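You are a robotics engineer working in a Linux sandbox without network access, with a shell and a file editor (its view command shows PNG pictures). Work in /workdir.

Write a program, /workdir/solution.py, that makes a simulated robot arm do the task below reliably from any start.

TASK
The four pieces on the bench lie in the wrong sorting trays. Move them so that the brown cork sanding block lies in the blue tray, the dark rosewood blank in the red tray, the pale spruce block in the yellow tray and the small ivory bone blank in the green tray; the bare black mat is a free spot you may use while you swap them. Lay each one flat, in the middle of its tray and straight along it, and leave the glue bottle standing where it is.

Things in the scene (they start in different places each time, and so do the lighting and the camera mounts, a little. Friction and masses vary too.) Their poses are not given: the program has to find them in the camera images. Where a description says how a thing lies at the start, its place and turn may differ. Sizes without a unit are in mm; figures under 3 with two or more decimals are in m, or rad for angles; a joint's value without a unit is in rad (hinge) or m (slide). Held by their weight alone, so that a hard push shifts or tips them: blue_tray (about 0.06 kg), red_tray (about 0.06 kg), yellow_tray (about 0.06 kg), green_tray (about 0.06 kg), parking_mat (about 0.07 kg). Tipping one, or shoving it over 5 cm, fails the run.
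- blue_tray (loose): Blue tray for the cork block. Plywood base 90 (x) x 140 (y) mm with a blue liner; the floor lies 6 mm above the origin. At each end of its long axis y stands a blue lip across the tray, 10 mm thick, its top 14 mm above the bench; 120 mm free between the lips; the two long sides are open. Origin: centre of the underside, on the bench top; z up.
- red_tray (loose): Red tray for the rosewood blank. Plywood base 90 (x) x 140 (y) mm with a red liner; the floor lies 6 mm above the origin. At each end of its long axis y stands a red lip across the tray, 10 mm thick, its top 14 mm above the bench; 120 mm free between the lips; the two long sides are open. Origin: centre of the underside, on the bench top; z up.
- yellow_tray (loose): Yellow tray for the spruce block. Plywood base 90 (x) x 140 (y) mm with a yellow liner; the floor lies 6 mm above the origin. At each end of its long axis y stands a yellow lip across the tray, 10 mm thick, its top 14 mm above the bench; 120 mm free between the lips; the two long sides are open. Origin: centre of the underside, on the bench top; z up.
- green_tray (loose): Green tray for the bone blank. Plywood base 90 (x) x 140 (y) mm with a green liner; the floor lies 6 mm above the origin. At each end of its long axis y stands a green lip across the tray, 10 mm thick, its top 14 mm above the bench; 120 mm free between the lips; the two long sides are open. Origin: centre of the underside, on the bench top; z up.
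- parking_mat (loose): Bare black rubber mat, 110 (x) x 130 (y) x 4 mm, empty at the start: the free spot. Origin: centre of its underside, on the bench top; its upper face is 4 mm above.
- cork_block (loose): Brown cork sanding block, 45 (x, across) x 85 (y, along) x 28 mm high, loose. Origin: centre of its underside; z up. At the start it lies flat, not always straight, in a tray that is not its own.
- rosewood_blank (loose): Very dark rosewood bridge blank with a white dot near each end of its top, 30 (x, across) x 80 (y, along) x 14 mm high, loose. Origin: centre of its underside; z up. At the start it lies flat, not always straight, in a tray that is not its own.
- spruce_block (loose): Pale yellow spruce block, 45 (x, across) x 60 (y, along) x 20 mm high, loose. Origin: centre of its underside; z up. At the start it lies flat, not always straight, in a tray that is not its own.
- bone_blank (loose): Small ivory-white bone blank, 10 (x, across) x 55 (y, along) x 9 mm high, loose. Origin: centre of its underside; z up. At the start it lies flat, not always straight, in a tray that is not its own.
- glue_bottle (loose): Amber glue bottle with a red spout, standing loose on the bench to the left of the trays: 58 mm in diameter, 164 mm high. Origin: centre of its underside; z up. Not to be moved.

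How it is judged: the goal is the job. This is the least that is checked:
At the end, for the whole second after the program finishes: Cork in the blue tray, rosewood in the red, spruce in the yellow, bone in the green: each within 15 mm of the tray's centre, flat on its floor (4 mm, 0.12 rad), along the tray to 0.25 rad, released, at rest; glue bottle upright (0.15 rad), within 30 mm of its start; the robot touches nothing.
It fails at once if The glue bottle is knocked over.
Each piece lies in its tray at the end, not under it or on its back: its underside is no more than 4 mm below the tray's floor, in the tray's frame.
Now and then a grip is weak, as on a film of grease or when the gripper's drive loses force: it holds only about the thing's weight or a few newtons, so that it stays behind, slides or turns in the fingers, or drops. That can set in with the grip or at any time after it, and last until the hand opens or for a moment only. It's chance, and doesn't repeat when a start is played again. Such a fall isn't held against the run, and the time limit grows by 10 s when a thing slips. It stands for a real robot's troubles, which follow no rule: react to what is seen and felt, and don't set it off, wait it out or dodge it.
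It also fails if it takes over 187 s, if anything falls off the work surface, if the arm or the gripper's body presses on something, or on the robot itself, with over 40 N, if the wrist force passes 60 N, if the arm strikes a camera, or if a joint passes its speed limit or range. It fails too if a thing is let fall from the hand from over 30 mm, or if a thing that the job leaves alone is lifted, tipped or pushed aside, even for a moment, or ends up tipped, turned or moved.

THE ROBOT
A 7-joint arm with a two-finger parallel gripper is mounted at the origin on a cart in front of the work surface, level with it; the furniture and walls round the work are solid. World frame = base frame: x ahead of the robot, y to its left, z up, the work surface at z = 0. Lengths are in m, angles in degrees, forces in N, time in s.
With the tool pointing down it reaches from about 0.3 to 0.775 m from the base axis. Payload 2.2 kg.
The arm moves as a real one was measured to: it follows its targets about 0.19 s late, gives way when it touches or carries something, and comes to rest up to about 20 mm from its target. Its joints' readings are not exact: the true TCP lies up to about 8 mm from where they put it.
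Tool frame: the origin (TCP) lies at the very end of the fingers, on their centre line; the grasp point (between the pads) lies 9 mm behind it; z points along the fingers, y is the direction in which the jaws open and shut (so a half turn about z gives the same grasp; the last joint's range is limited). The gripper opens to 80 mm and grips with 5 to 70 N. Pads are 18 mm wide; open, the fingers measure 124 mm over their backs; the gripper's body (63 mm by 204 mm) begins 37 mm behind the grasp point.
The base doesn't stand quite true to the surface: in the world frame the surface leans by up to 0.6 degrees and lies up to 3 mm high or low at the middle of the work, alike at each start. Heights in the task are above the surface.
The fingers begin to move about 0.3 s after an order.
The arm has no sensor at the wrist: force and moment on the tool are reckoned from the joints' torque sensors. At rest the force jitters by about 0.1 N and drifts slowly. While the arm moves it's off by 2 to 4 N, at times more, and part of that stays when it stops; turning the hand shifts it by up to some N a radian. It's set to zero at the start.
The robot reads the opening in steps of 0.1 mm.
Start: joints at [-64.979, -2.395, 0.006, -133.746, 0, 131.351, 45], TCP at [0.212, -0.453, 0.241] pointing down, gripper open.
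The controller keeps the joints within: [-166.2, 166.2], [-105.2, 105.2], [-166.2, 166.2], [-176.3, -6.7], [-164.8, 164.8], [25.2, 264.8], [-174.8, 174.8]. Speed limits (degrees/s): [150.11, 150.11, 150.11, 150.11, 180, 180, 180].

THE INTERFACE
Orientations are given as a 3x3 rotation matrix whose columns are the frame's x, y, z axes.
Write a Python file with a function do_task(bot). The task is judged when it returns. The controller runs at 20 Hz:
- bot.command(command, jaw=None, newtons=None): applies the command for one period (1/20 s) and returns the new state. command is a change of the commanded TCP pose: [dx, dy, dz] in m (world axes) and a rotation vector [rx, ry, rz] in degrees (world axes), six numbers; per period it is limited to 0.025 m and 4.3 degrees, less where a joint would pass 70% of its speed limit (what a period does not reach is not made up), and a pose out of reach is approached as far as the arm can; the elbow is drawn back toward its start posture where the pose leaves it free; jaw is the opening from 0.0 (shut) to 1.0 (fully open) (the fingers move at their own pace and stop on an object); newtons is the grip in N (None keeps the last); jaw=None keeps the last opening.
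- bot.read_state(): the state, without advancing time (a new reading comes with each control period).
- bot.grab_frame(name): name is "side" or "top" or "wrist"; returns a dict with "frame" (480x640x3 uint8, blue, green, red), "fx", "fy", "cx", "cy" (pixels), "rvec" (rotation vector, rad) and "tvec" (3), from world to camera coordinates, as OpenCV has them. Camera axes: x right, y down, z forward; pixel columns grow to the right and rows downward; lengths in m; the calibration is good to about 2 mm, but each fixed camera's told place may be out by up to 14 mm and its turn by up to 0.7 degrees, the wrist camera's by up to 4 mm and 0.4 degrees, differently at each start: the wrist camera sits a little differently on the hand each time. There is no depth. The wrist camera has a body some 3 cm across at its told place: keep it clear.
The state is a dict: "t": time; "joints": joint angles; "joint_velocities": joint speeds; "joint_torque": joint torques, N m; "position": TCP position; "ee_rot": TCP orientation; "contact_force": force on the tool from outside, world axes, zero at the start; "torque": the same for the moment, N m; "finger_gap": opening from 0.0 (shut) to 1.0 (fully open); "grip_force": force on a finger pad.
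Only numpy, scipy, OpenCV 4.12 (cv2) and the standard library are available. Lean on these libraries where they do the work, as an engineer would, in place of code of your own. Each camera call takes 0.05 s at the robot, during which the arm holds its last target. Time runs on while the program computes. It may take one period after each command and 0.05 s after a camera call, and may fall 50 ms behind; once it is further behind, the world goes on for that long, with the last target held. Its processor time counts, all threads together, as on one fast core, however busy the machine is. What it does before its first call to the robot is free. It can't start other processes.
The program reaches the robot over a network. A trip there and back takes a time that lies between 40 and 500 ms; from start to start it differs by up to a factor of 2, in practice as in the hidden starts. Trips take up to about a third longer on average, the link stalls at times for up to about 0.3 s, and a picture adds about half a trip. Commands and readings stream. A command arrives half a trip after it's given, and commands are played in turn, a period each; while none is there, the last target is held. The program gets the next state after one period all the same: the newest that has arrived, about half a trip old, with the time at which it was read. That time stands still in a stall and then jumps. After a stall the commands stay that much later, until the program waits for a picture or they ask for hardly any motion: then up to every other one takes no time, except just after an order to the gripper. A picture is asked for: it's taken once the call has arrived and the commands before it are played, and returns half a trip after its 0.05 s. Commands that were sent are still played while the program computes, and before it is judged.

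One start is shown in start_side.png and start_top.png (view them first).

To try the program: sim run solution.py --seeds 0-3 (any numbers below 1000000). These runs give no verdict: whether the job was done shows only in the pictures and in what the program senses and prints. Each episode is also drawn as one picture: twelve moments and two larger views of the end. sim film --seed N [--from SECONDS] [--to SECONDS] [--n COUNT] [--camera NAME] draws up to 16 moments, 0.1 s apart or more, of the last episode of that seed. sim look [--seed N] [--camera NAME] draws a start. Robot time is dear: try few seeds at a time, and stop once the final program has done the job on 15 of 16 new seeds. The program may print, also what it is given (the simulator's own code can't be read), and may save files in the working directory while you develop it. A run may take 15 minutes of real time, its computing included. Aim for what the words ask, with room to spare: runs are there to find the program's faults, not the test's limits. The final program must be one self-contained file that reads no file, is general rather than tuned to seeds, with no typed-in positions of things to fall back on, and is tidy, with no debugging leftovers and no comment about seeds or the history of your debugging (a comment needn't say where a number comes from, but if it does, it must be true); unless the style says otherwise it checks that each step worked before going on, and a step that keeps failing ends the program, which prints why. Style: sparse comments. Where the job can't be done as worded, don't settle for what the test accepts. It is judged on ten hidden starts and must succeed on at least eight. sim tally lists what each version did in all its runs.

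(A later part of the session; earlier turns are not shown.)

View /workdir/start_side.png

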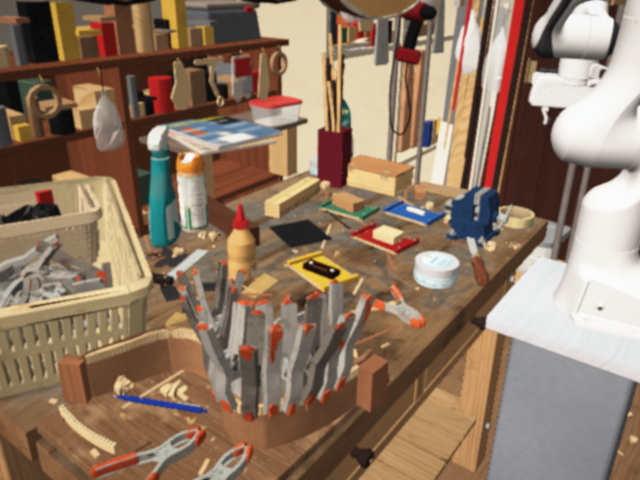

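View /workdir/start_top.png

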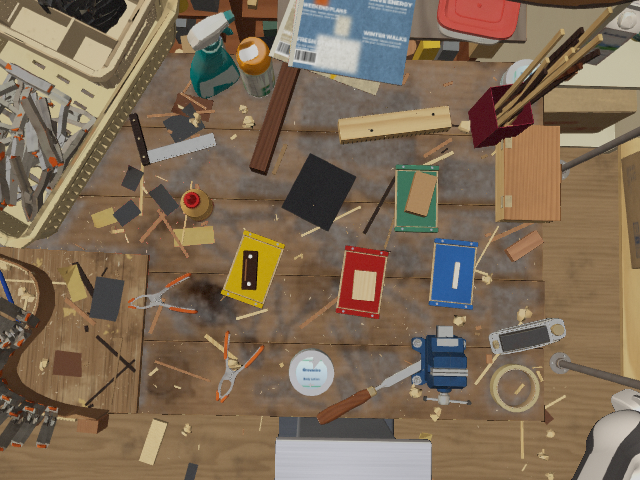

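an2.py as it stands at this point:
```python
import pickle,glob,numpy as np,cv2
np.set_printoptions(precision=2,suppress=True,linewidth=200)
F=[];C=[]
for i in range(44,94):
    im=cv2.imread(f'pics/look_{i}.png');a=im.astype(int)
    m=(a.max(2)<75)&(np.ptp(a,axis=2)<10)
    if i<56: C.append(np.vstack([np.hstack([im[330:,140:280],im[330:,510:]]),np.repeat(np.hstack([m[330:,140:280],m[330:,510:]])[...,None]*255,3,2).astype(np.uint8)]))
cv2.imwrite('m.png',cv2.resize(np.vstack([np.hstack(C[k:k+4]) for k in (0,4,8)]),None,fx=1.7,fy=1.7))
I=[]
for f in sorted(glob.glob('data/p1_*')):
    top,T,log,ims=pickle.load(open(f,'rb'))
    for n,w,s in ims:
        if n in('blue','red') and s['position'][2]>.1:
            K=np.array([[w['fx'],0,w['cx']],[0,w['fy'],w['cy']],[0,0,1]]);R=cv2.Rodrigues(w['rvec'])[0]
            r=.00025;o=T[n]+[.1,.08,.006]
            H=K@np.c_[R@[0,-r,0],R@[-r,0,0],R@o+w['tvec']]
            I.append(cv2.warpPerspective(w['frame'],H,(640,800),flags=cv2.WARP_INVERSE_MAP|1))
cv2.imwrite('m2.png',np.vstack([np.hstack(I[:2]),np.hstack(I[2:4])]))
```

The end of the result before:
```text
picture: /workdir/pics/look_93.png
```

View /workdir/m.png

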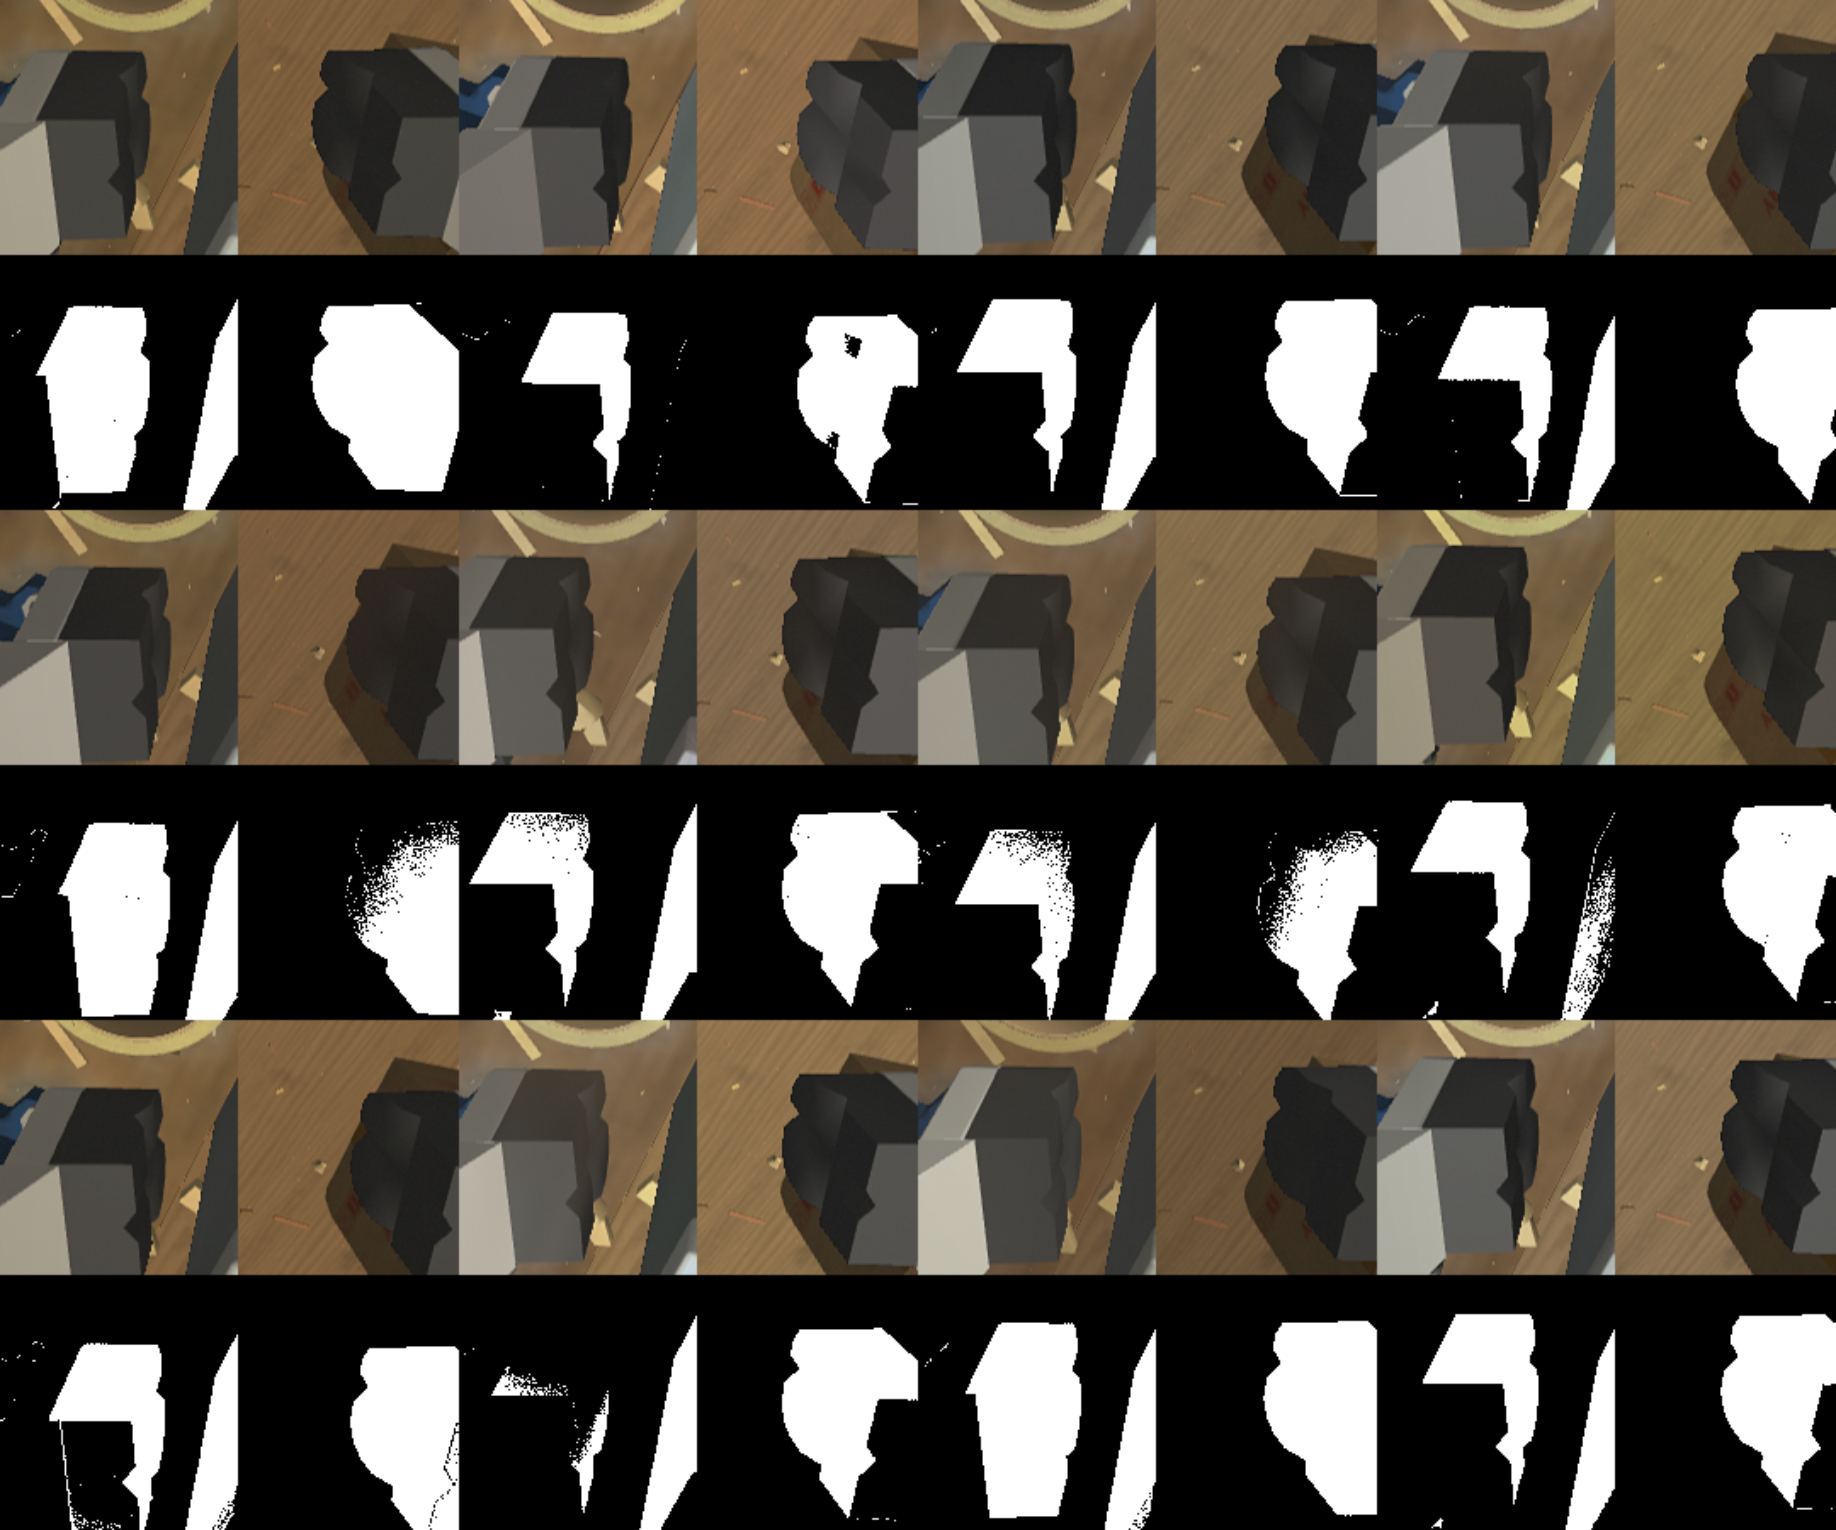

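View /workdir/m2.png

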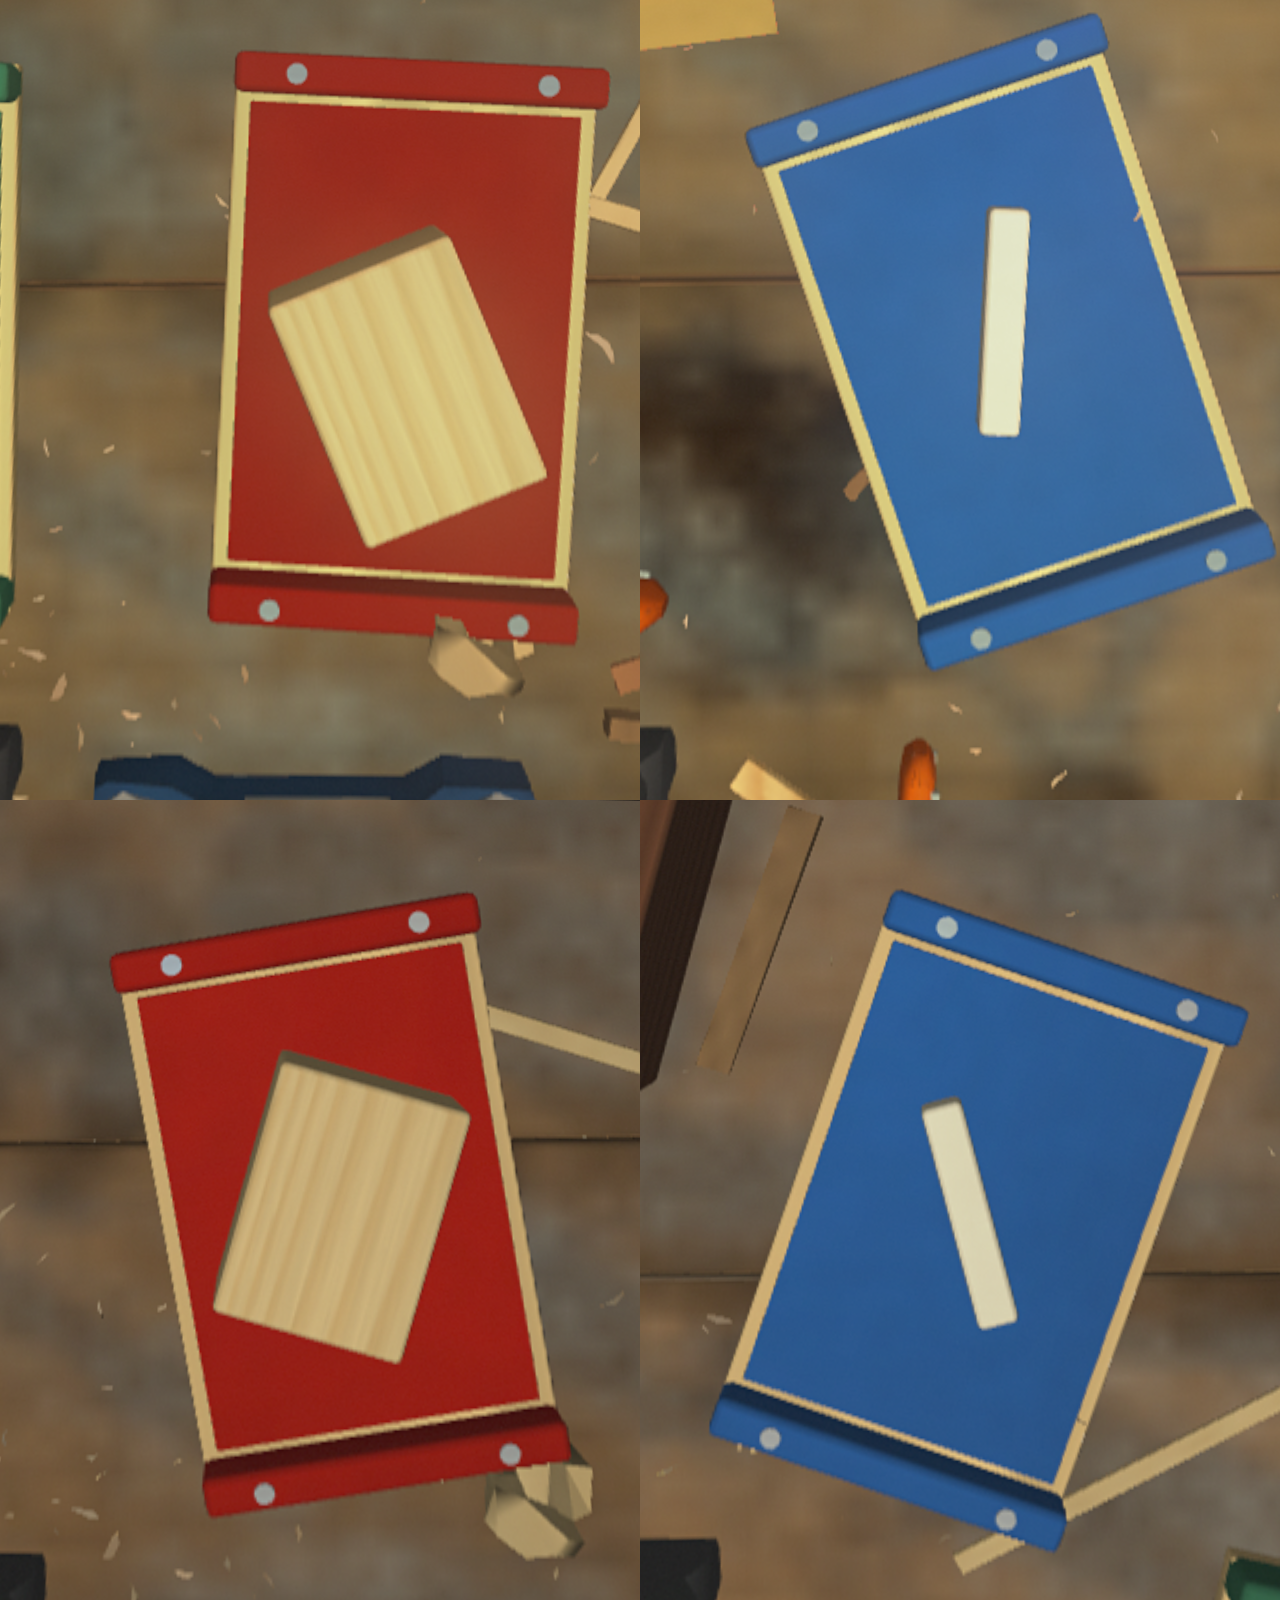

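```bash
cd /workdir; cat > part1.py <<'E'
"""Sort four pieces into their trays, using the mat as a buffer.

A thing's frame has its origin at the centre of its underside, x along it and z up.
Lengths are in metres, angles in radians.
"""
from collections import namedtuple
from itertools import product

import cv2
import numpy as np
from scipy.optimize import linear_sum_assignment, minimize
from scipy.spatial import ConvexHull
from scipy.spatial.transform import Rotation, Slerp

cv2.setNumThreads(1)

HOME = {"cork": "blue", "rosewood": "red", "spruce": "yellow", "bone": "green"}
SIZE = {
    "cork": (0.085, 0.045, 0.028),
    "rosewood": (0.080, 0.030, 0.014),
    "spruce": (0.060, 0.045, 0.020),
    "bone": (0.055, 0.010, 0.009),
}
TRAY = (0.140, 0.090, 0.006)
LINER = (0.1156, 0.0836)
LIP = (0.010, 0.090, 0.014)
MAT = (0.130, 0.110, 0.004)

# Hue, saturation and value ranges on OpenCV's scale.
COLOUR = {
    "blue": ((98, 122), (90, 255), (75, 255)),
    "red": ((-6, 7), (140, 255), (80, 255)),
    "yellow": ((20, 33), (180, 255), (110, 255)),
    "green": ((55, 92), (60, 255), (55, 255)),
    "mat": ((0, 179), (0, 100), (0, 78)),
    "cork": ((9, 23), (85, 175), (105, 225)),
    "rosewood": ((0, 179), (0, 255), (0, 115)),
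    "spruce": ((13, 33), (60, 130), (150, 255)),
    "bone": ((0, 179), (0, 65), (150, 255)),
    "amber": ((12, 26), (120, 225), (70, 255)),
    "box": ((8, 20), (105, 175), (135, 255)),
    "vice": ((98, 122), (80, 255), (20, 140)),
    "pot": ((-16, 2), (120, 255), (15, 115)),
}

UP = np.array([0.0, 0.0, 1.0])
Pose = namedtuple("Pose", "p R")


class Failure(Exception):
    pass


def turn(yaw, pitch=0.0, roll=0.0):
    return Rotation.from_euler("ZYX", [yaw, pitch, roll]).as_matrix()


def fold(angle):
    return (angle + np.pi / 2) % np.pi - np.pi / 2


def yaw_of(pose):
    return np.arctan2(pose.R[1, 0], pose.R[0, 0])


def to_world(pose, points):
    return np.asarray(points) @ pose.R.T + pose.p


def to_local(pose, points):
    return (np.asarray(points) - pose.p) @ pose.R


def corners(size):
    return np.array(list(product((-0.5, 0.5), (-0.5, 0.5), (0, 1)))) * size


# ---------------------------------------------------------------- vision

class View:
    def __init__(self, shot, shift=(0.0, 0.0, 0.0)):
        self.image = shot["frame"]
        self.hsv = cv2.cvtColor(self.image, cv2.COLOR_BGR2HSV)
        self.K = np.array([[shot["fx"], 0, shot["cx"]], [0, shot["fy"], shot["cy"]], [0, 0, 1]])
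        self.R = cv2.Rodrigues(np.asarray(shot["rvec"], float))[0]
        self.t = np.ravel(shot["tvec"]) + shift
        self.eye = -self.R.T @ self.t

    def project(self, points):
        q = (points @ self.R.T + self.t) @ self.K.T
        return q[..., :2] / q[..., 2:]

    def mask(self, colour):
        (h0, h1), (s0, s1), (v0, v1) = COLOUR[colour]
        mask = cv2.inRange(self.hsv, (max(h0, 0), s0, v0), (h1, s1, v1))
        if h0 < 0:
            mask |= cv2.inRange(self.hsv, (180 + h0, s0, v0), (180, s1, v1))
        return mask.astype(np.float32) / 255

    def flatten(self, image, pose, radius, step):
        """Resample an image on the pose's xy plane: columns along x, rows along y."""
        axes = self.R @ pose.R[:, :2] * step
        origin = self.R @ pose.p + self.t - axes.sum(axis=1) * radius
        return cv2.warpPerspective(image, self.K @ np.c_[axes, origin], (2 * radius + 1,) * 2,
                                   flags=cv2.WARP_INVERSE_MAP | cv2.INTER_LINEAR)


def window(size, step):
    return tuple(2 * int(s / step / 2) + 1 for s in size[:2])


def scan(view, image, rate, centre, reach, size, step, yaws):
    """The best (score, pose) within reach of centre for each yaw, best first."""
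    pad = int(max(size[:2]) / 2 / step) + 8
    near = int(reach / step)
    found = []
    for yaw in yaws:
        frame = Pose(np.asarray(centre), turn(yaw))
        scores = rate(view.flatten(image, frame, near + pad, step))[pad:-pad, pad:-pad]
        _, score, _, (i, j) = cv2.minMaxLoc(scores)
        found.append((score, Pose(to_world(frame, [(i - near) * step, (j - near) * step, 0]), frame.R)))
    return sorted(found, key=lambda f: -f[0])


def find_patch(view, mask, centre, reach, size, step, yaws):
    """The rectangle that holds most of the mask and has least of it just outside."""
    inner = window(size, step)
    outer = (inner[0] + 6, inner[1] + 6)

    def rate(flat):
        inside, whole = (cv2.boxFilter(flat, -1, w, normalize=False) for w in (inner, outer))
        return inside / np.prod(inner) - (whole - inside) / (np.prod(outer) - np.prod(inner))

    return scan(view, mask, rate, centre, reach, size, step, yaws)[0]


def sample(image, pixels):
    return cv2.remap(image, pixels[None].astype(np.float32), None, cv2.INTER_LINEAR,
                     borderMode=cv2.BORDER_REPLICATE)[0]


def beside(view, edges, offsets):
    """Pixels to the left and to the right of 3D edges, and each one's share of the edge length."""
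    ends = view.project(edges)
    run = ends[:, 1] - ends[:, 0]
    length = np.linalg.norm(run, axis=1) + 1e-6
    left = run[:, ::-1] * (1, -1) / length[:, None]
    points = ends[:, None, None, 0] + run[:, None, None] * (np.arange(1, 17) / 17)[:, None, None]
    side = left[:, None, None] * np.array(offsets)[:, None]
    count = 16 * len(offsets)
    return (points + side).reshape(-1, 2), (points - side).reshape(-1, 2), np.repeat(length / count, count)


def refine(score, pose, free, scales):
    """Maximise score(pose, scale), coarse to fine, over the free ones of x, y, z, yaw, pitch, roll."""
    unit = np.array([0.0005, 0.0005, 0.0015, 0.012, 0.03, 0.03])
    pick = np.eye(6)[list(free)] * unit

    def moved(x):
        d = x @ pick
        return Pose(pose.p + d[:3], pose.R @ cv2.Rodrigues(d[:2:-1].copy())[0])

    x = np.zeros(len(free))
    for scale in scales:
        simplex = x + np.vstack([np.zeros(len(x)), np.eye(len(x))]) * scale
        result = minimize(lambda v: -score(moved(v), scale), x, method="Nelder-Mead",
                          options={"initial_simplex": simplex, "xatol": 0.1 * scale,
                                   "fatol": 1e-3, "maxfev": 50 * len(x)})
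        x = result.x
    return -result.fun, moved(x)


def fit_tray(view, colour, guess, reach):
    mask = view.mask(colour)
    floor = guess.p + UP * TRAY[2]
    yaws = yaw_of(guess) + np.radians([-6, -3, 0, 3, 6])
    _, rough = find_patch(view, mask, floor + UP * 0.004, reach, TRAY, 0.002, yaws)
    ring = np.array([(1, 1, 0), (-1, 1, 0), (-1, -1, 0), (1, -1, 0)]) * (*LINER, 0) / 2
    edges = np.stack([ring, np.roll(ring, -1, axis=0)], axis=1)

    # A strip of bare plywood parts the liner from the lips, which are left out.
    _, labels = cv2.connectedComponents(cv2.morphologyEx(mask, cv2.MORPH_OPEN, np.ones((3, 3))).astype(np.uint8))
    middle = np.zeros(mask.shape, np.uint8)
    cv2.fillConvexPoly(middle, view.project(to_world(rough, ring * 0.8)).astype(np.int32), 1)
    liner = cv2.GaussianBlur(mask * np.isin(labels, np.setdiff1d(labels[middle > 0], 0)), (0, 0), 1.0)

    def score(pose, scale):
        inside, outside, weight = beside(view, to_world(pose, edges), np.array([0.3, 0.65, 1]) * scale)
        return np.average(sample(liner, inside) - sample(liner, outside), weights=weight)

    _, pose = refine(score, rough, range(4), (12, 4, 1.5))
    return score(pose, 5), Pose(pose.p - UP * TRAY[2], pose.R)


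BOX_EDGES = np.array([(a, b) for a in range(8) for b in range(a) if a ^ b in (1, 2, 4)])


def visible_edges(view, pose, size):
    edges = corners(size)[BOX_EDGES]
    middle = edges.mean(axis=1)
    outward = np.sign(np.round(middle - UP * size[2] / 2, 6))
    facing = ((to_local(pose, view.eye) - middle) * outward > 0).sum(axis=1)
    return to_world(pose, edges[facing == 1]), to_world(pose, edges[facing == 2])


def contrast(a, b):
    difference = np.abs(a - b) @ np.ones(3, np.float32)
    return difference / (difference + 45)


def fit_piece(view, name, centre, reach, flat=True):
    """Find a piece near centre by its outline and colour; a flat one lies at centre's height."""
    size, step = SIZE[name], 0.0015
    image = cv2.GaussianBlur(view.image, (0, 0), 0.8).astype(np.float32)
    mask = view.mask(name)
    length, width = window(size, step)
    face = np.array(list(product(np.linspace(-0.42, 0.42, 9), np.linspace(-0.33, 0.33, 5), [1]))) * size

    def rate(top):
        bgr, outline = top[..., :3], 0
        for axis, span, kernel in ((0, width, (length, 1)), (1, length, (1, width))):
            edge = cv2.blur(contrast(np.roll(bgr, 2, axis), np.roll(bgr, -2, axis)), kernel)
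            outline += np.sqrt(np.abs(np.roll(edge, span // 2, axis) * np.roll(edge, -(span // 2), axis)))
        return outline * cv2.blur(top[..., 3], (length, width))

    def score(pose, scale):
        total = count = 0
        for edges, worth in zip(visible_edges(view, pose, size), (1.0, 0.0 if name == "rosewood" else 0.5)):
            if worth and len(edges):
                left, right, weight = beside(view, edges, (0.4 * scale, scale))
                total += worth * weight @ contrast(sample(image, left), sample(image, right))
                count += worth * weight.sum()
        return total / count * (0.3 + 0.7 * sample(mask, view.project(to_world(pose, face))).mean())

    found = scan(view, np.dstack([image, mask]), rate, centre + UP * size[2], reach, size, step,
                 np.radians(np.arange(-90, 90, 6)))
    fits = [refine(score, Pose(top.p - UP * size[2], top.R), (0, 1, 3), (6, 2)) for _, top in found[:2]]
    best = max(fits, key=lambda f: f[0])
    return best if flat else refine(score, best[1], range(6), (8, 4, 2, 2))
E
cat > an3.py <<'E'
from part1 import *
import pickle,glob,time
np.set_printoptions(precision=1,suppress=True,linewidth=200)
I=[]
for f in sorted(glob.glob('data/p1_*')):
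    top,T,log,ims=pickle.load(open(f,'rb'))
    for n,w,s in ims:
        v=View(w);im=v.image.copy()
        for c in ([n] if n in T else ['red','green'] if n=='survey' else []):
            t=time.time()
            _,g=find_patch(View(top),View(top).mask(c),T[c],.03,TRAY,.002,np.radians(np.arange(-45,45,3)))
            sc,p=fit_tray(v,c,g,.045);t1=time.time()
            r={k:fit_piece(v,k,p.p+UP*.006,.03) for k in SIZE};t2=time.time();b=max(r,key=lambda k:r[k][0])
            f6=fit_piece(v,b,p.p+UP*.006,.03,False)
            print(n,c,'%.2f'%sc,p.p*1e3,'%.1f'%np.degrees(yaw_of(p)),{k:round(float(x[0]),2) for k,x in r.items()},r[b][1].p*1e3,'%.1f'%np.degrees(yaw_of(r[b][1])),'6d %.2f'%f6[0],f6[1].p*1e3,np.degrees(f6[1].R[:2,2]),'%.2f %.2f'%(t1-t,t2-t1))
            for e in np.vstack(visible_edges(v,r[b][1],SIZE[b])): cv2.polylines(im,[v.project(e).round().astype(np.int32)],0,(255,0,255))
        if n!='jaw':I.append(im)
cv2.imwrite('m.png',np.vstack([np.hstack(I[k:k+3]) for k in range(0,9,3)]))
F=[]
for i in range(44,94):
    im=cv2.imread(f'pics/look_{i}.png');h=cv2.cvtColor(cv2.GaussianBlur(im,(3,3),0),cv2.COLOR_BGR2HSV);row=[]
    for (u,v),sg in (((222,362),1),((562,362),-1)):
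        c=h[v-25:v+40,u-36:u+37,1][:,::sg]
        m=cv2.morphologyEx((c<88).astype(np.uint8),cv2.MORPH_OPEN,np.ones((5,5)))
        inner=int(np.median(np.argmin(m[48:],axis=1)))
        t=np.median(48-np.argmin(m[48::-1,max(inner-28,0):max(inner-14,3)],axis=0));e=np.argmin(m[int(t)+6:int(t)+16],axis=1).mean()
        row+=[u+sg*(e-36),v-25+t]
    F.append(row)
F=np.array(F);print(np.c_[F,F[:,2]-F[:,0]],F.mean(0),F.std(0))
E
python3 an3.py
```

View /workdir/m.png

```text
survey red 0.92 [ 477.7 -202.3   -1.3] -3.7 {'cork': 0.26, 'rosewood': 0.16, 'spruce': 0.73, 'bone': 0.06} [ 470.5 -200.2    4.7] 22.0 6d 0.75 [ 470.  -204.6    0.1] [-2.1  8.7] 0.03 0.18
survey green 0.93 [478.4 -57.9  -6.9] -1.5 {'cork': 0.18, 'rosewood': 0.7, 'spruce': 0.12, 'bone': 0.11} [481.4 -57.   -0.9] 5.2 6d 0.71 [480.7 -57.6  -0.7] [10.2  4.5] 0.02 0.18
yellow yellow 0.80 [ 664.  -209.2   -0.9] 1.8 {'cork': 0.72, 'rosewood': 0.44, 'spruce': 0.13, 'bone': 0.06} [ 655.2 -209.1    5.1] 5.0 6d 0.74 [ 656.2 -209.1    7.8] [-1.8  2.5] 0.02 0.20
yellow yellow 0.76 [ 663.5 -207.7    0.4] 2.0 {'cork': 0.71, 'rosewood': 0.11, 'spruce': 0.06, 'bone': 0.04} [ 654.9 -207.4    6.4] 4.8 6d 0.73 [ 654.9 -207.7    6.6] [0.1 1.1] 0.02 0.20
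red red 0.92 [ 476.  -197.7   -2.4] -3.1 {'cork': 0.29, 'rosewood': 0.11, 'spruce': 0.77, 'bone': 0.04} [ 468.7 -195.5    3.6] 22.4 6d 0.76 [ 468.3 -194.4    3.6] [ 1.3 -3.5] 0.02 0.18
red red 0.82 [ 476.2 -195.4   -1. ] -2.8 {'cork': 0.2, 'rosewood': 0.23, 'spruce': 0.7, 'bone': 0.03} [ 468.7 -193.1    5. ] 22.5 6d 0.74 [ 468.8 -193.9    3.9] [-1.2  1.7] 0.03 0.20
green green 0.91 [479.1 -52.3  -2.9] -1.2 {'cork': 0.14, 'rosewood': 0.71, 'spruce': 0.13, 'bone': 0.08} [482.2 -51.4   3.1] 5.1 6d 0.71 [482.4 -51.4   3.8] [-1.7  0.6] 0.02 0.19
green green 0.78 [478.5 -50.   -0.9] -0.8 {'cork': 0.1, 'rosewood': 0.66, 'spruce': 0.13, 'bone': 0.07} [481.6 -49.    5.1] 5.2 6d 0.71 [481.6 -49.6   4. ] [-0.3  3.1] 0.02 0.18
blue blue 0.92 [475.5 244.4  -3.2] 18.6 {'cork': 0.12, 'rosewood': 0.11, 'spruce': 0.15, 'bone': 0.79} [480.5 246.3   2.8] -2.7 6d 0.84 [478.7 244.8  -2.3] [9.9 6.2] 0.02 0.18
survey red 0.93 [ 477.5 -175.    -1.8] 9.4 {'cork': 0.4, 'rosewood': 0.23, 'spruce': 0.77, 'bone': 0.08} [ 480.  -174.     4.2] -16.4 6d 0.78 [ 477.7 -174.9    0.7] [ 4.1 -0.1] 0.03 0.19
survey green 0.72 [496.9  12.6  -8. ] -12.7 {'cork': 0.67, 'rosewood': 0.56, 'spruce': 0.14, 'bone': 0.05} [489.7  20.5  -2. ] -21.0 6d 0.59 [491.4  22.4  -0.4] [-3.4 -3.8] 0.03 0.18
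red red 0.91 [ 475.8 -171.    -2.6] 9.7 {'cork': 0.36, 'rosewood': 0.17, 'spruce': 0.76, 'bone': 0.08} [ 478.1 -169.9    3.4] -15.8 6d 0.77 [ 478.  -171.1    3.2] [-0.1  4.1] 0.02 0.20
red red 0.89 [ 476.4 -169.    -1.4] 10.0 {'cork': 0.33, 'rosewood': 0.15, 'spruce': 0.75, 'bone': 0.08} [ 478.4 -167.8    4.6] -15.9 6d 0.75 [ 478.2 -168.     4. ] [0.2 0.3] 0.03 0.20
green green 0.80 [497.6  17.4  -3.5] -12.5 {'cork': 0.65, 'rosewood': 0.57, 'spruce': 0.15, 'bone': 0.05} [490.3  25.4   2.5] -21.0 6d 0.66 [491.   25.4   3.9] [-1.4  0.3] 0.02 0.19
green green 0.78 [497.5  18.7  -2.6] -12.4 {'cork': 0.63, 'rosewood': 0.27, 'spruce': 0.13, 'bone': 0.05} [489.5  26.8   3.4] -20.9 6d 0.65 [489.9  26.9   4.4] [-0.8 -0.1] 0.02 0.20
blue blue 0.92 [663.6 109.7  -1.5] -19.2 {'cork': 0.16, 'rosewood': 0.13, 'spruce': 0.16, 'bone': 0.81} [665.1 111.6   4.5] 14.9 6d 0.84 [660.2 110.5  -7.6] [15.   2.5] 0.02 0.19
blue blue 0.87 [662.9 110.4   0.5] -18.9 {'cork': 0.1, 'rosewood': 0.12, 'spruce': 0.09, 'bone': 0.76} [664.6 112.6   6.5] 15.1 6d 0.80 [664.  111.6   3.3] [0.  4.3] 0.02 0.17
yellow yellow 0.91 [491.2 196.9  -2.9] -19.5 {'cork': 0.11, 'rosewood': 0.82, 'spruce': 0.15, 'bone': 0.1} [489.4 199.8   3.1] -10.6 6d 0.83 [488.6 199.7   1.2] [ 0.8 -0.6] 0.02 0.18
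[[225.9 359.5 558.4 359.  332.5]
 [239.5 363.  573.7 365.  334.2]
 [231.4 355.  579.8 356.  348.4]
 [241.  359.  587.2 361.  346.2]
 [238.4 363.  579.6 364.  341.2]
 [216.7 357.  565.2 358.  348.5]
 [229.6 367.  575.4 369.  345.8]
 [228.7 351.  579.4 353.  350.7]
 [235.  370.  582.2 372.  347.2]
 [226.  359.  565.2 361.  339.2]
 [234.  357.  578.7 357.  344.7]
 [233.  352.  577.7 353.  344.7]
 [237.5 358.  572.4 358.  334.9]
 [232.9 365.  583.2 367.  350.3]
 [222.  339.  560.4 340.  338.4]
 [224.4 363.  563.5 362.  339.1]
 [231.3 368.  571.6 369.  340.3]
 [244.2 350.  581.2 352.  337. ]
 [227.5 345.  564.6 346.  337.1]
 [234.5 368.  579.2 367.  344.7]
 [237.  360.  569.6 360.  332.6]
 [245.  346.  588.8 350.  343.8]
 [231.7 357.  576.6 359.  344.9]
 [235.  338.  575.8 341.  340.8]
 [227.  365.  566.8 366.  339.8]
 [240.  358.  570.2 357.  330.2]
 [242.  349.  576.4 350.  334.4]
 [232.  353.  563.6 355.  331.6]
 [237.  364.  579.1 365.  342.1]
 [241.5 348.  582.6 349.  341.1]
 [226.  350.  556.2 350.  330.2]
 [230.4 352.  582.5 353.  352.1]
 [226.9 358.  567.4 358.  340.5]
 [233.  345.  577.7 347.  344.7]
 [220.7 361.  568.9 362.  348.2]
 [233.7 360.  569.3 361.  335.6]
 [233.  346.  575.3 346.  342.3]
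 [232.7 342.  566.6 344.  333.9]
 [226.1 385.  563.5 340.  337.4]
 [239.5 348.  582.5 349.  343. ]
 [242.  355.  583.3 357.  341.3]
 [232.3 344.  562.8 344.  330.5]
 [235.6 358.  564.5 358.  328.9]
 [233.  347.  568.7 348.  335.7]
 [228.  349.  559.6 351.  331.6]
 [227.5 351.  577.5 352.  350. ]
 [240.  342.  577.8 344.  337.8]
 [231.  352.  581.7 353.5 350.7]
 [227.3 347.  569.8 347.  342.5]
 [231.  347.  569.5 347.  338.5]] [232.6 354.9 573.1 355.1] [6.2 9.1 8.  8.1]
```

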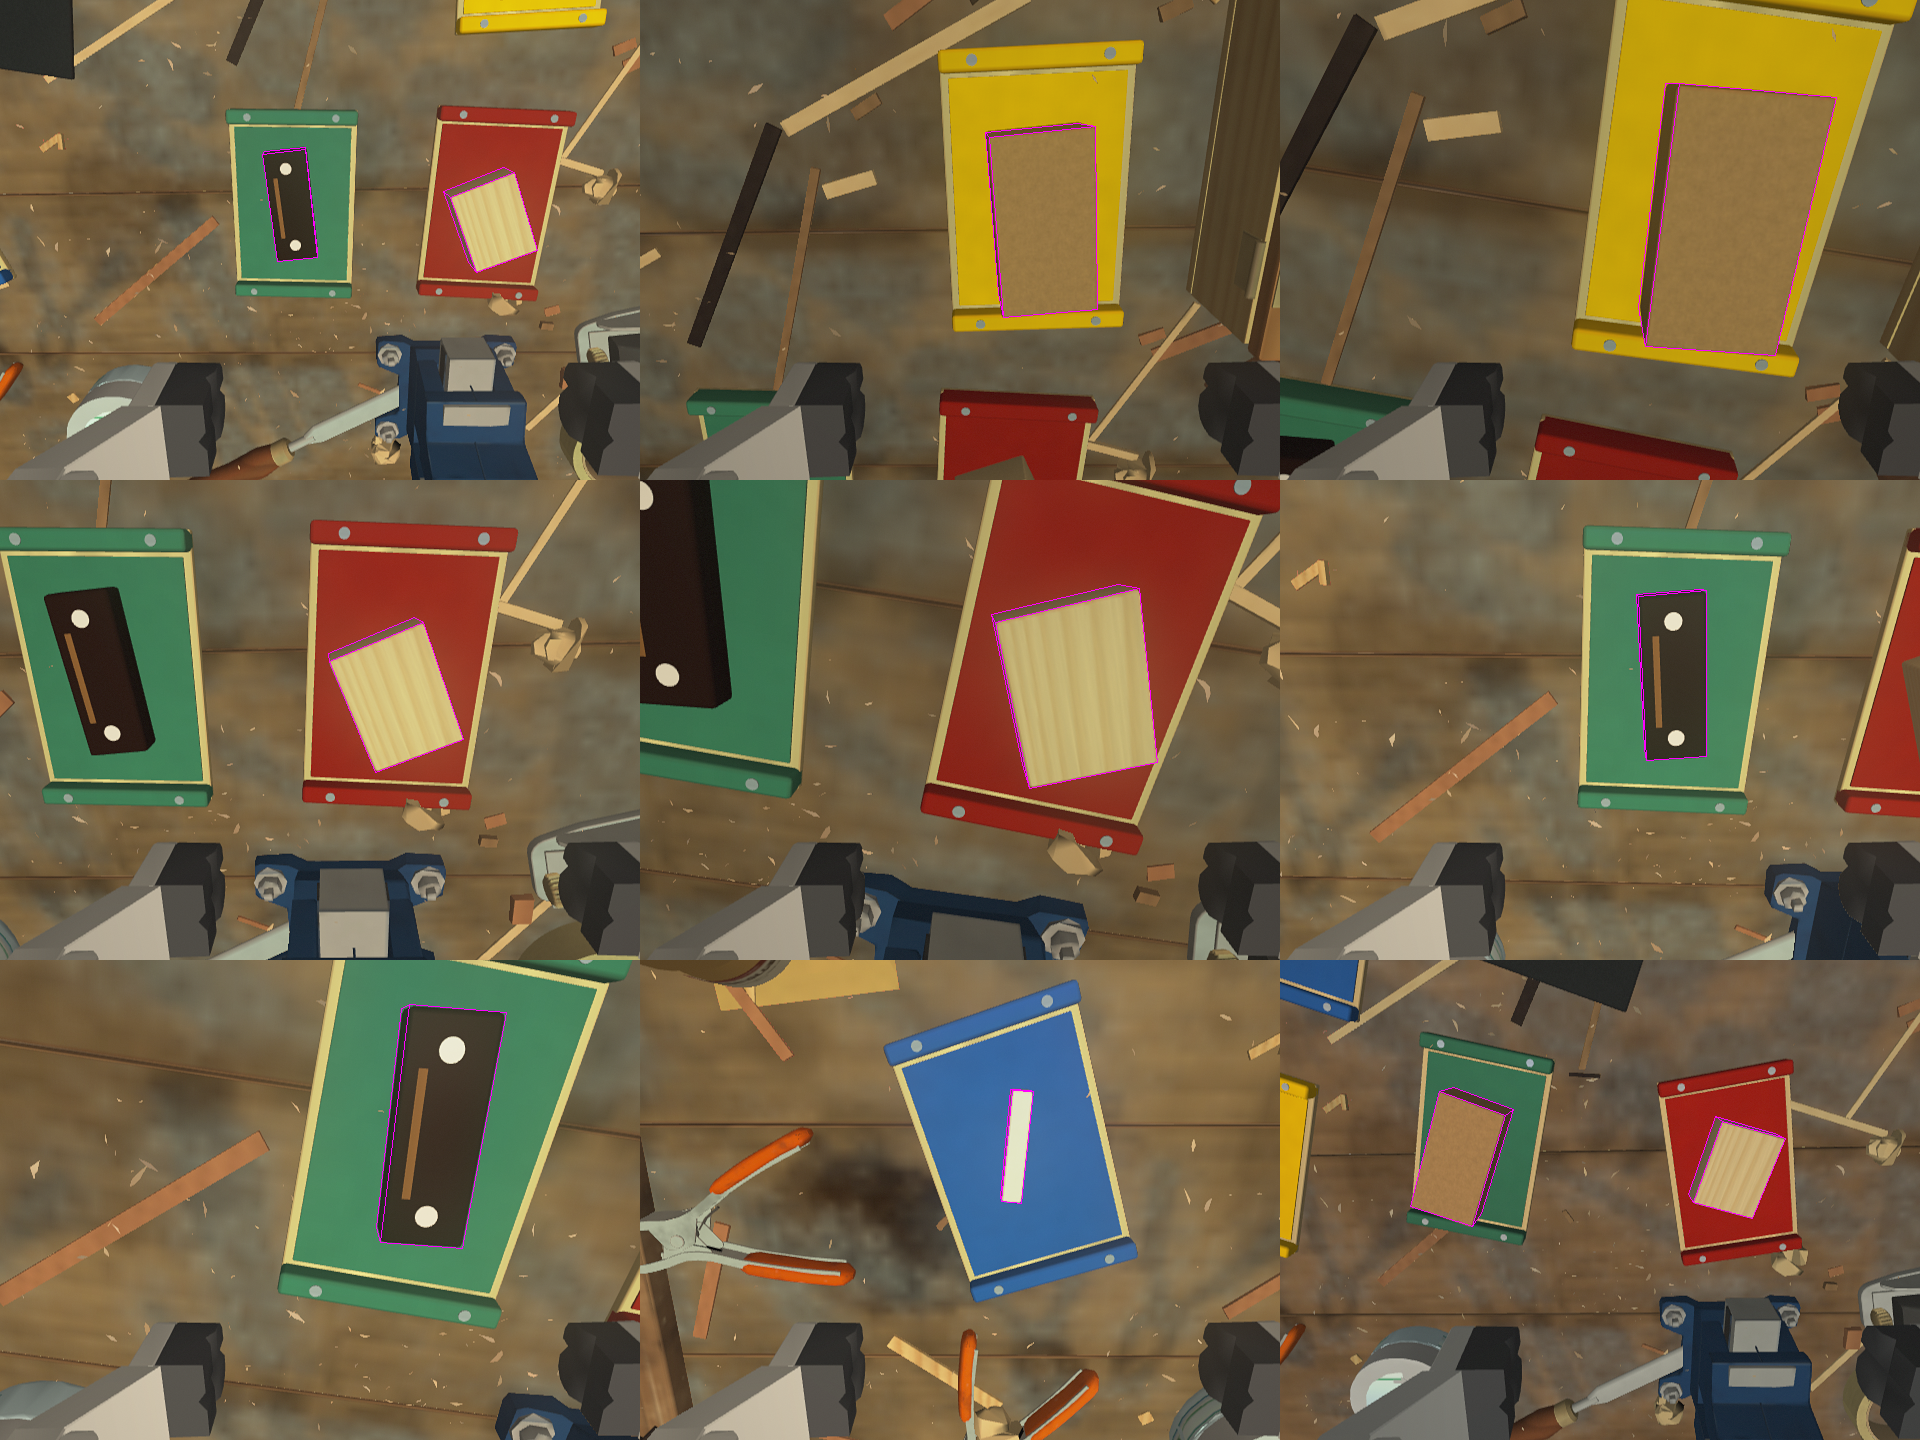

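```bash
cd /workdir; sed -i 's/_, pose = refine(score, rough, range(4), (12, 4, 1.5))/_, pose = refine(score, rough, range(4), (12, 4))\n    _, pose = refine(score, pose, range(6), (4, 2, 1.5))/' part1.py; cat > an4.py <<'E'
from part1 import *
import pickle,glob,time
from scipy.optimize import least_squares
np.set_printoptions(precision=2,suppress=True,linewidth=200)
for f in sorted(glob.glob('data/p1_*')):
    top,T,log,ims=pickle.load(open(f,'rb'));O=[]
    for n,w,s in ims:
        v=View(w)
        for c in ([n] if n in T else ['red','green'] if n=='survey' else []):
            _,g=find_patch(View(top),View(top).mask(c),T[c],.03,TRAY,.002,np.radians(np.arange(-45,45,3)))
            sc,p=fit_tray(v,c,g,.045);O.append((c,v,p))
            print(n,c,'%.2f'%sc,p.p*1e3,np.degrees(p.R[:2,2]),s['joints'])
    def res(x):
        P=[v.eye+(1+x[3])*v.R.T@Rotation.from_rotvec(x[:3]).apply(v.R@(p.p-v.eye)) for c,v,p in O]
        return np.concatenate([P[i]-np.mean([q for q,o in zip(P,O) if o[0]==O[i][0]],0) for i in range(len(O))])*1e3
    r=least_squares(res,np.zeros(4));print(np.degrees(v.R.T@r.x[:3]),r.x[3],r.fun.reshape(-1,3))
E
python3 an4.py
```

```text
survey red 0.92 [ 477.88 -201.88   -0.05] [-0.62 -0.8 ] [ -22.28   -1.17   10.86 -132.7     0.93  131.84   33.89]
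survey green 0.94 [478.47 -57.56  -7.62] [2.08 2.88] [ -22.28   -1.17   10.86 -132.7     0.93  131.84   33.89]
yellow yellow 0.81 [ 664.02 -209.42    0.46] [-1.04 -2.88] [-18.61  33.53   2.71 -98.65  -2.11 133.4   30.72]
yellow yellow 0.78 [ 663.16 -207.65    1.38] [-1.39 -1.63] [ -18.77   37.47    2.24 -101.48   -2.11  138.46   20.19]
red red 0.93 [ 476.12 -197.88   -2.13] [ 0.37 -1.42] [ -18.9     9.39   -1.97 -137.06    0.23  145.63   24.69]
red red 0.83 [ 476.   -195.38   -0.12] [-0.95 -1.89] [ -21.08   14.78   -0.65 -141.44    0.23  155.59   13.82]
green green 0.92 [479.2  -52.53  -1.89] [-0.81 -2.77] [  -8.52    5.64    3.87 -142.97    0.23  148.33   39.35]
green green 0.83 [478.51 -49.98  -0.17] [-1.06 -2.65] [  -7.16   11.23    2.43 -147.39   -0.42  157.99   31.57]
blue blue 0.93 [475.65 244.45  -3.55] [1.16 0.15] [  22.14   12.33    6.62 -133.11   -3.09  146.45   75.45]
[ 2.19  1.07 -0.42] -0.013393944051877563 [[ 0.02  0.98  0.39]
 [-0.71 -0.81 -1.1 ]
 [ 0.61  0.61  0.12]
 [-0.61 -0.61 -0.12]
 [ 0.29 -0.27 -0.52]
 [-0.31 -0.71  0.13]
 [ 0.83  0.53  0.38]
 [-0.11  0.29  0.71]
 [ 0.    0.    0.  ]]
survey red 0.93 [ 477.62 -175.14   -1.83] [ 0.93 -0.92] [ -22.31   -1.17   10.89 -132.69    0.94  131.85   33.89]
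survey green 0.73 [497.16  12.14  -5.81] [0.41 3.09] [ -22.31   -1.17   10.89 -132.69    0.94  131.85   33.89]
red red 0.93 [ 475.82 -171.     -3.54] [1.8  1.04] [ -21.86    9.7     2.48 -135.94    0.03  145.03   26.55]
red red 0.91 [ 476.52 -169.16   -1.44] [ 1.  -0.6] [ -21.77   15.92    1.73 -139.52    0.03  154.82   15.8 ]
green green 0.80 [497.63  17.23  -2.23] [-0.93 -2.33] [  -2.43    9.76    4.45 -137.49   -0.69  147.72   46.8 ]
green green 0.79 [497.05  18.68  -0.85] [-2.38 -2.47] [  -0.61   15.17    2.77 -140.84   -1.3   155.4    39.1 ]
blue blue 0.93 [663.64 109.52  -0.71] [-0.8  -2.21] [  8.57  33.4    0.89 -98.67  -0.7  133.35  53.77]
blue blue 0.91 [662.67 110.54   1.21] [-2.43 -2.41] [   8.7    37.43    1.22 -101.54   -1.01  138.53   46.32]
yellow yellow 0.93 [491.39 196.7   -1.84] [-0.7  -2.65] [  20.31   14.65    1.46 -129.25    0.07  143.09   65.96]
[ 1.85  0.84 -0.47] -0.004995177992081536 [[-0.11 -0.01 -0.36]
 [-0.34 -1.09  0.22]
 [-0.15  0.42 -0.52]
 [ 0.26 -0.41  0.88]
 [ 0.54  1.01 -0.46]
 [-0.19  0.08  0.24]
 [ 0.48  0.74 -0.62]
 [-0.48 -0.74  0.62]
 [ 0.    0.    0.  ]]
```

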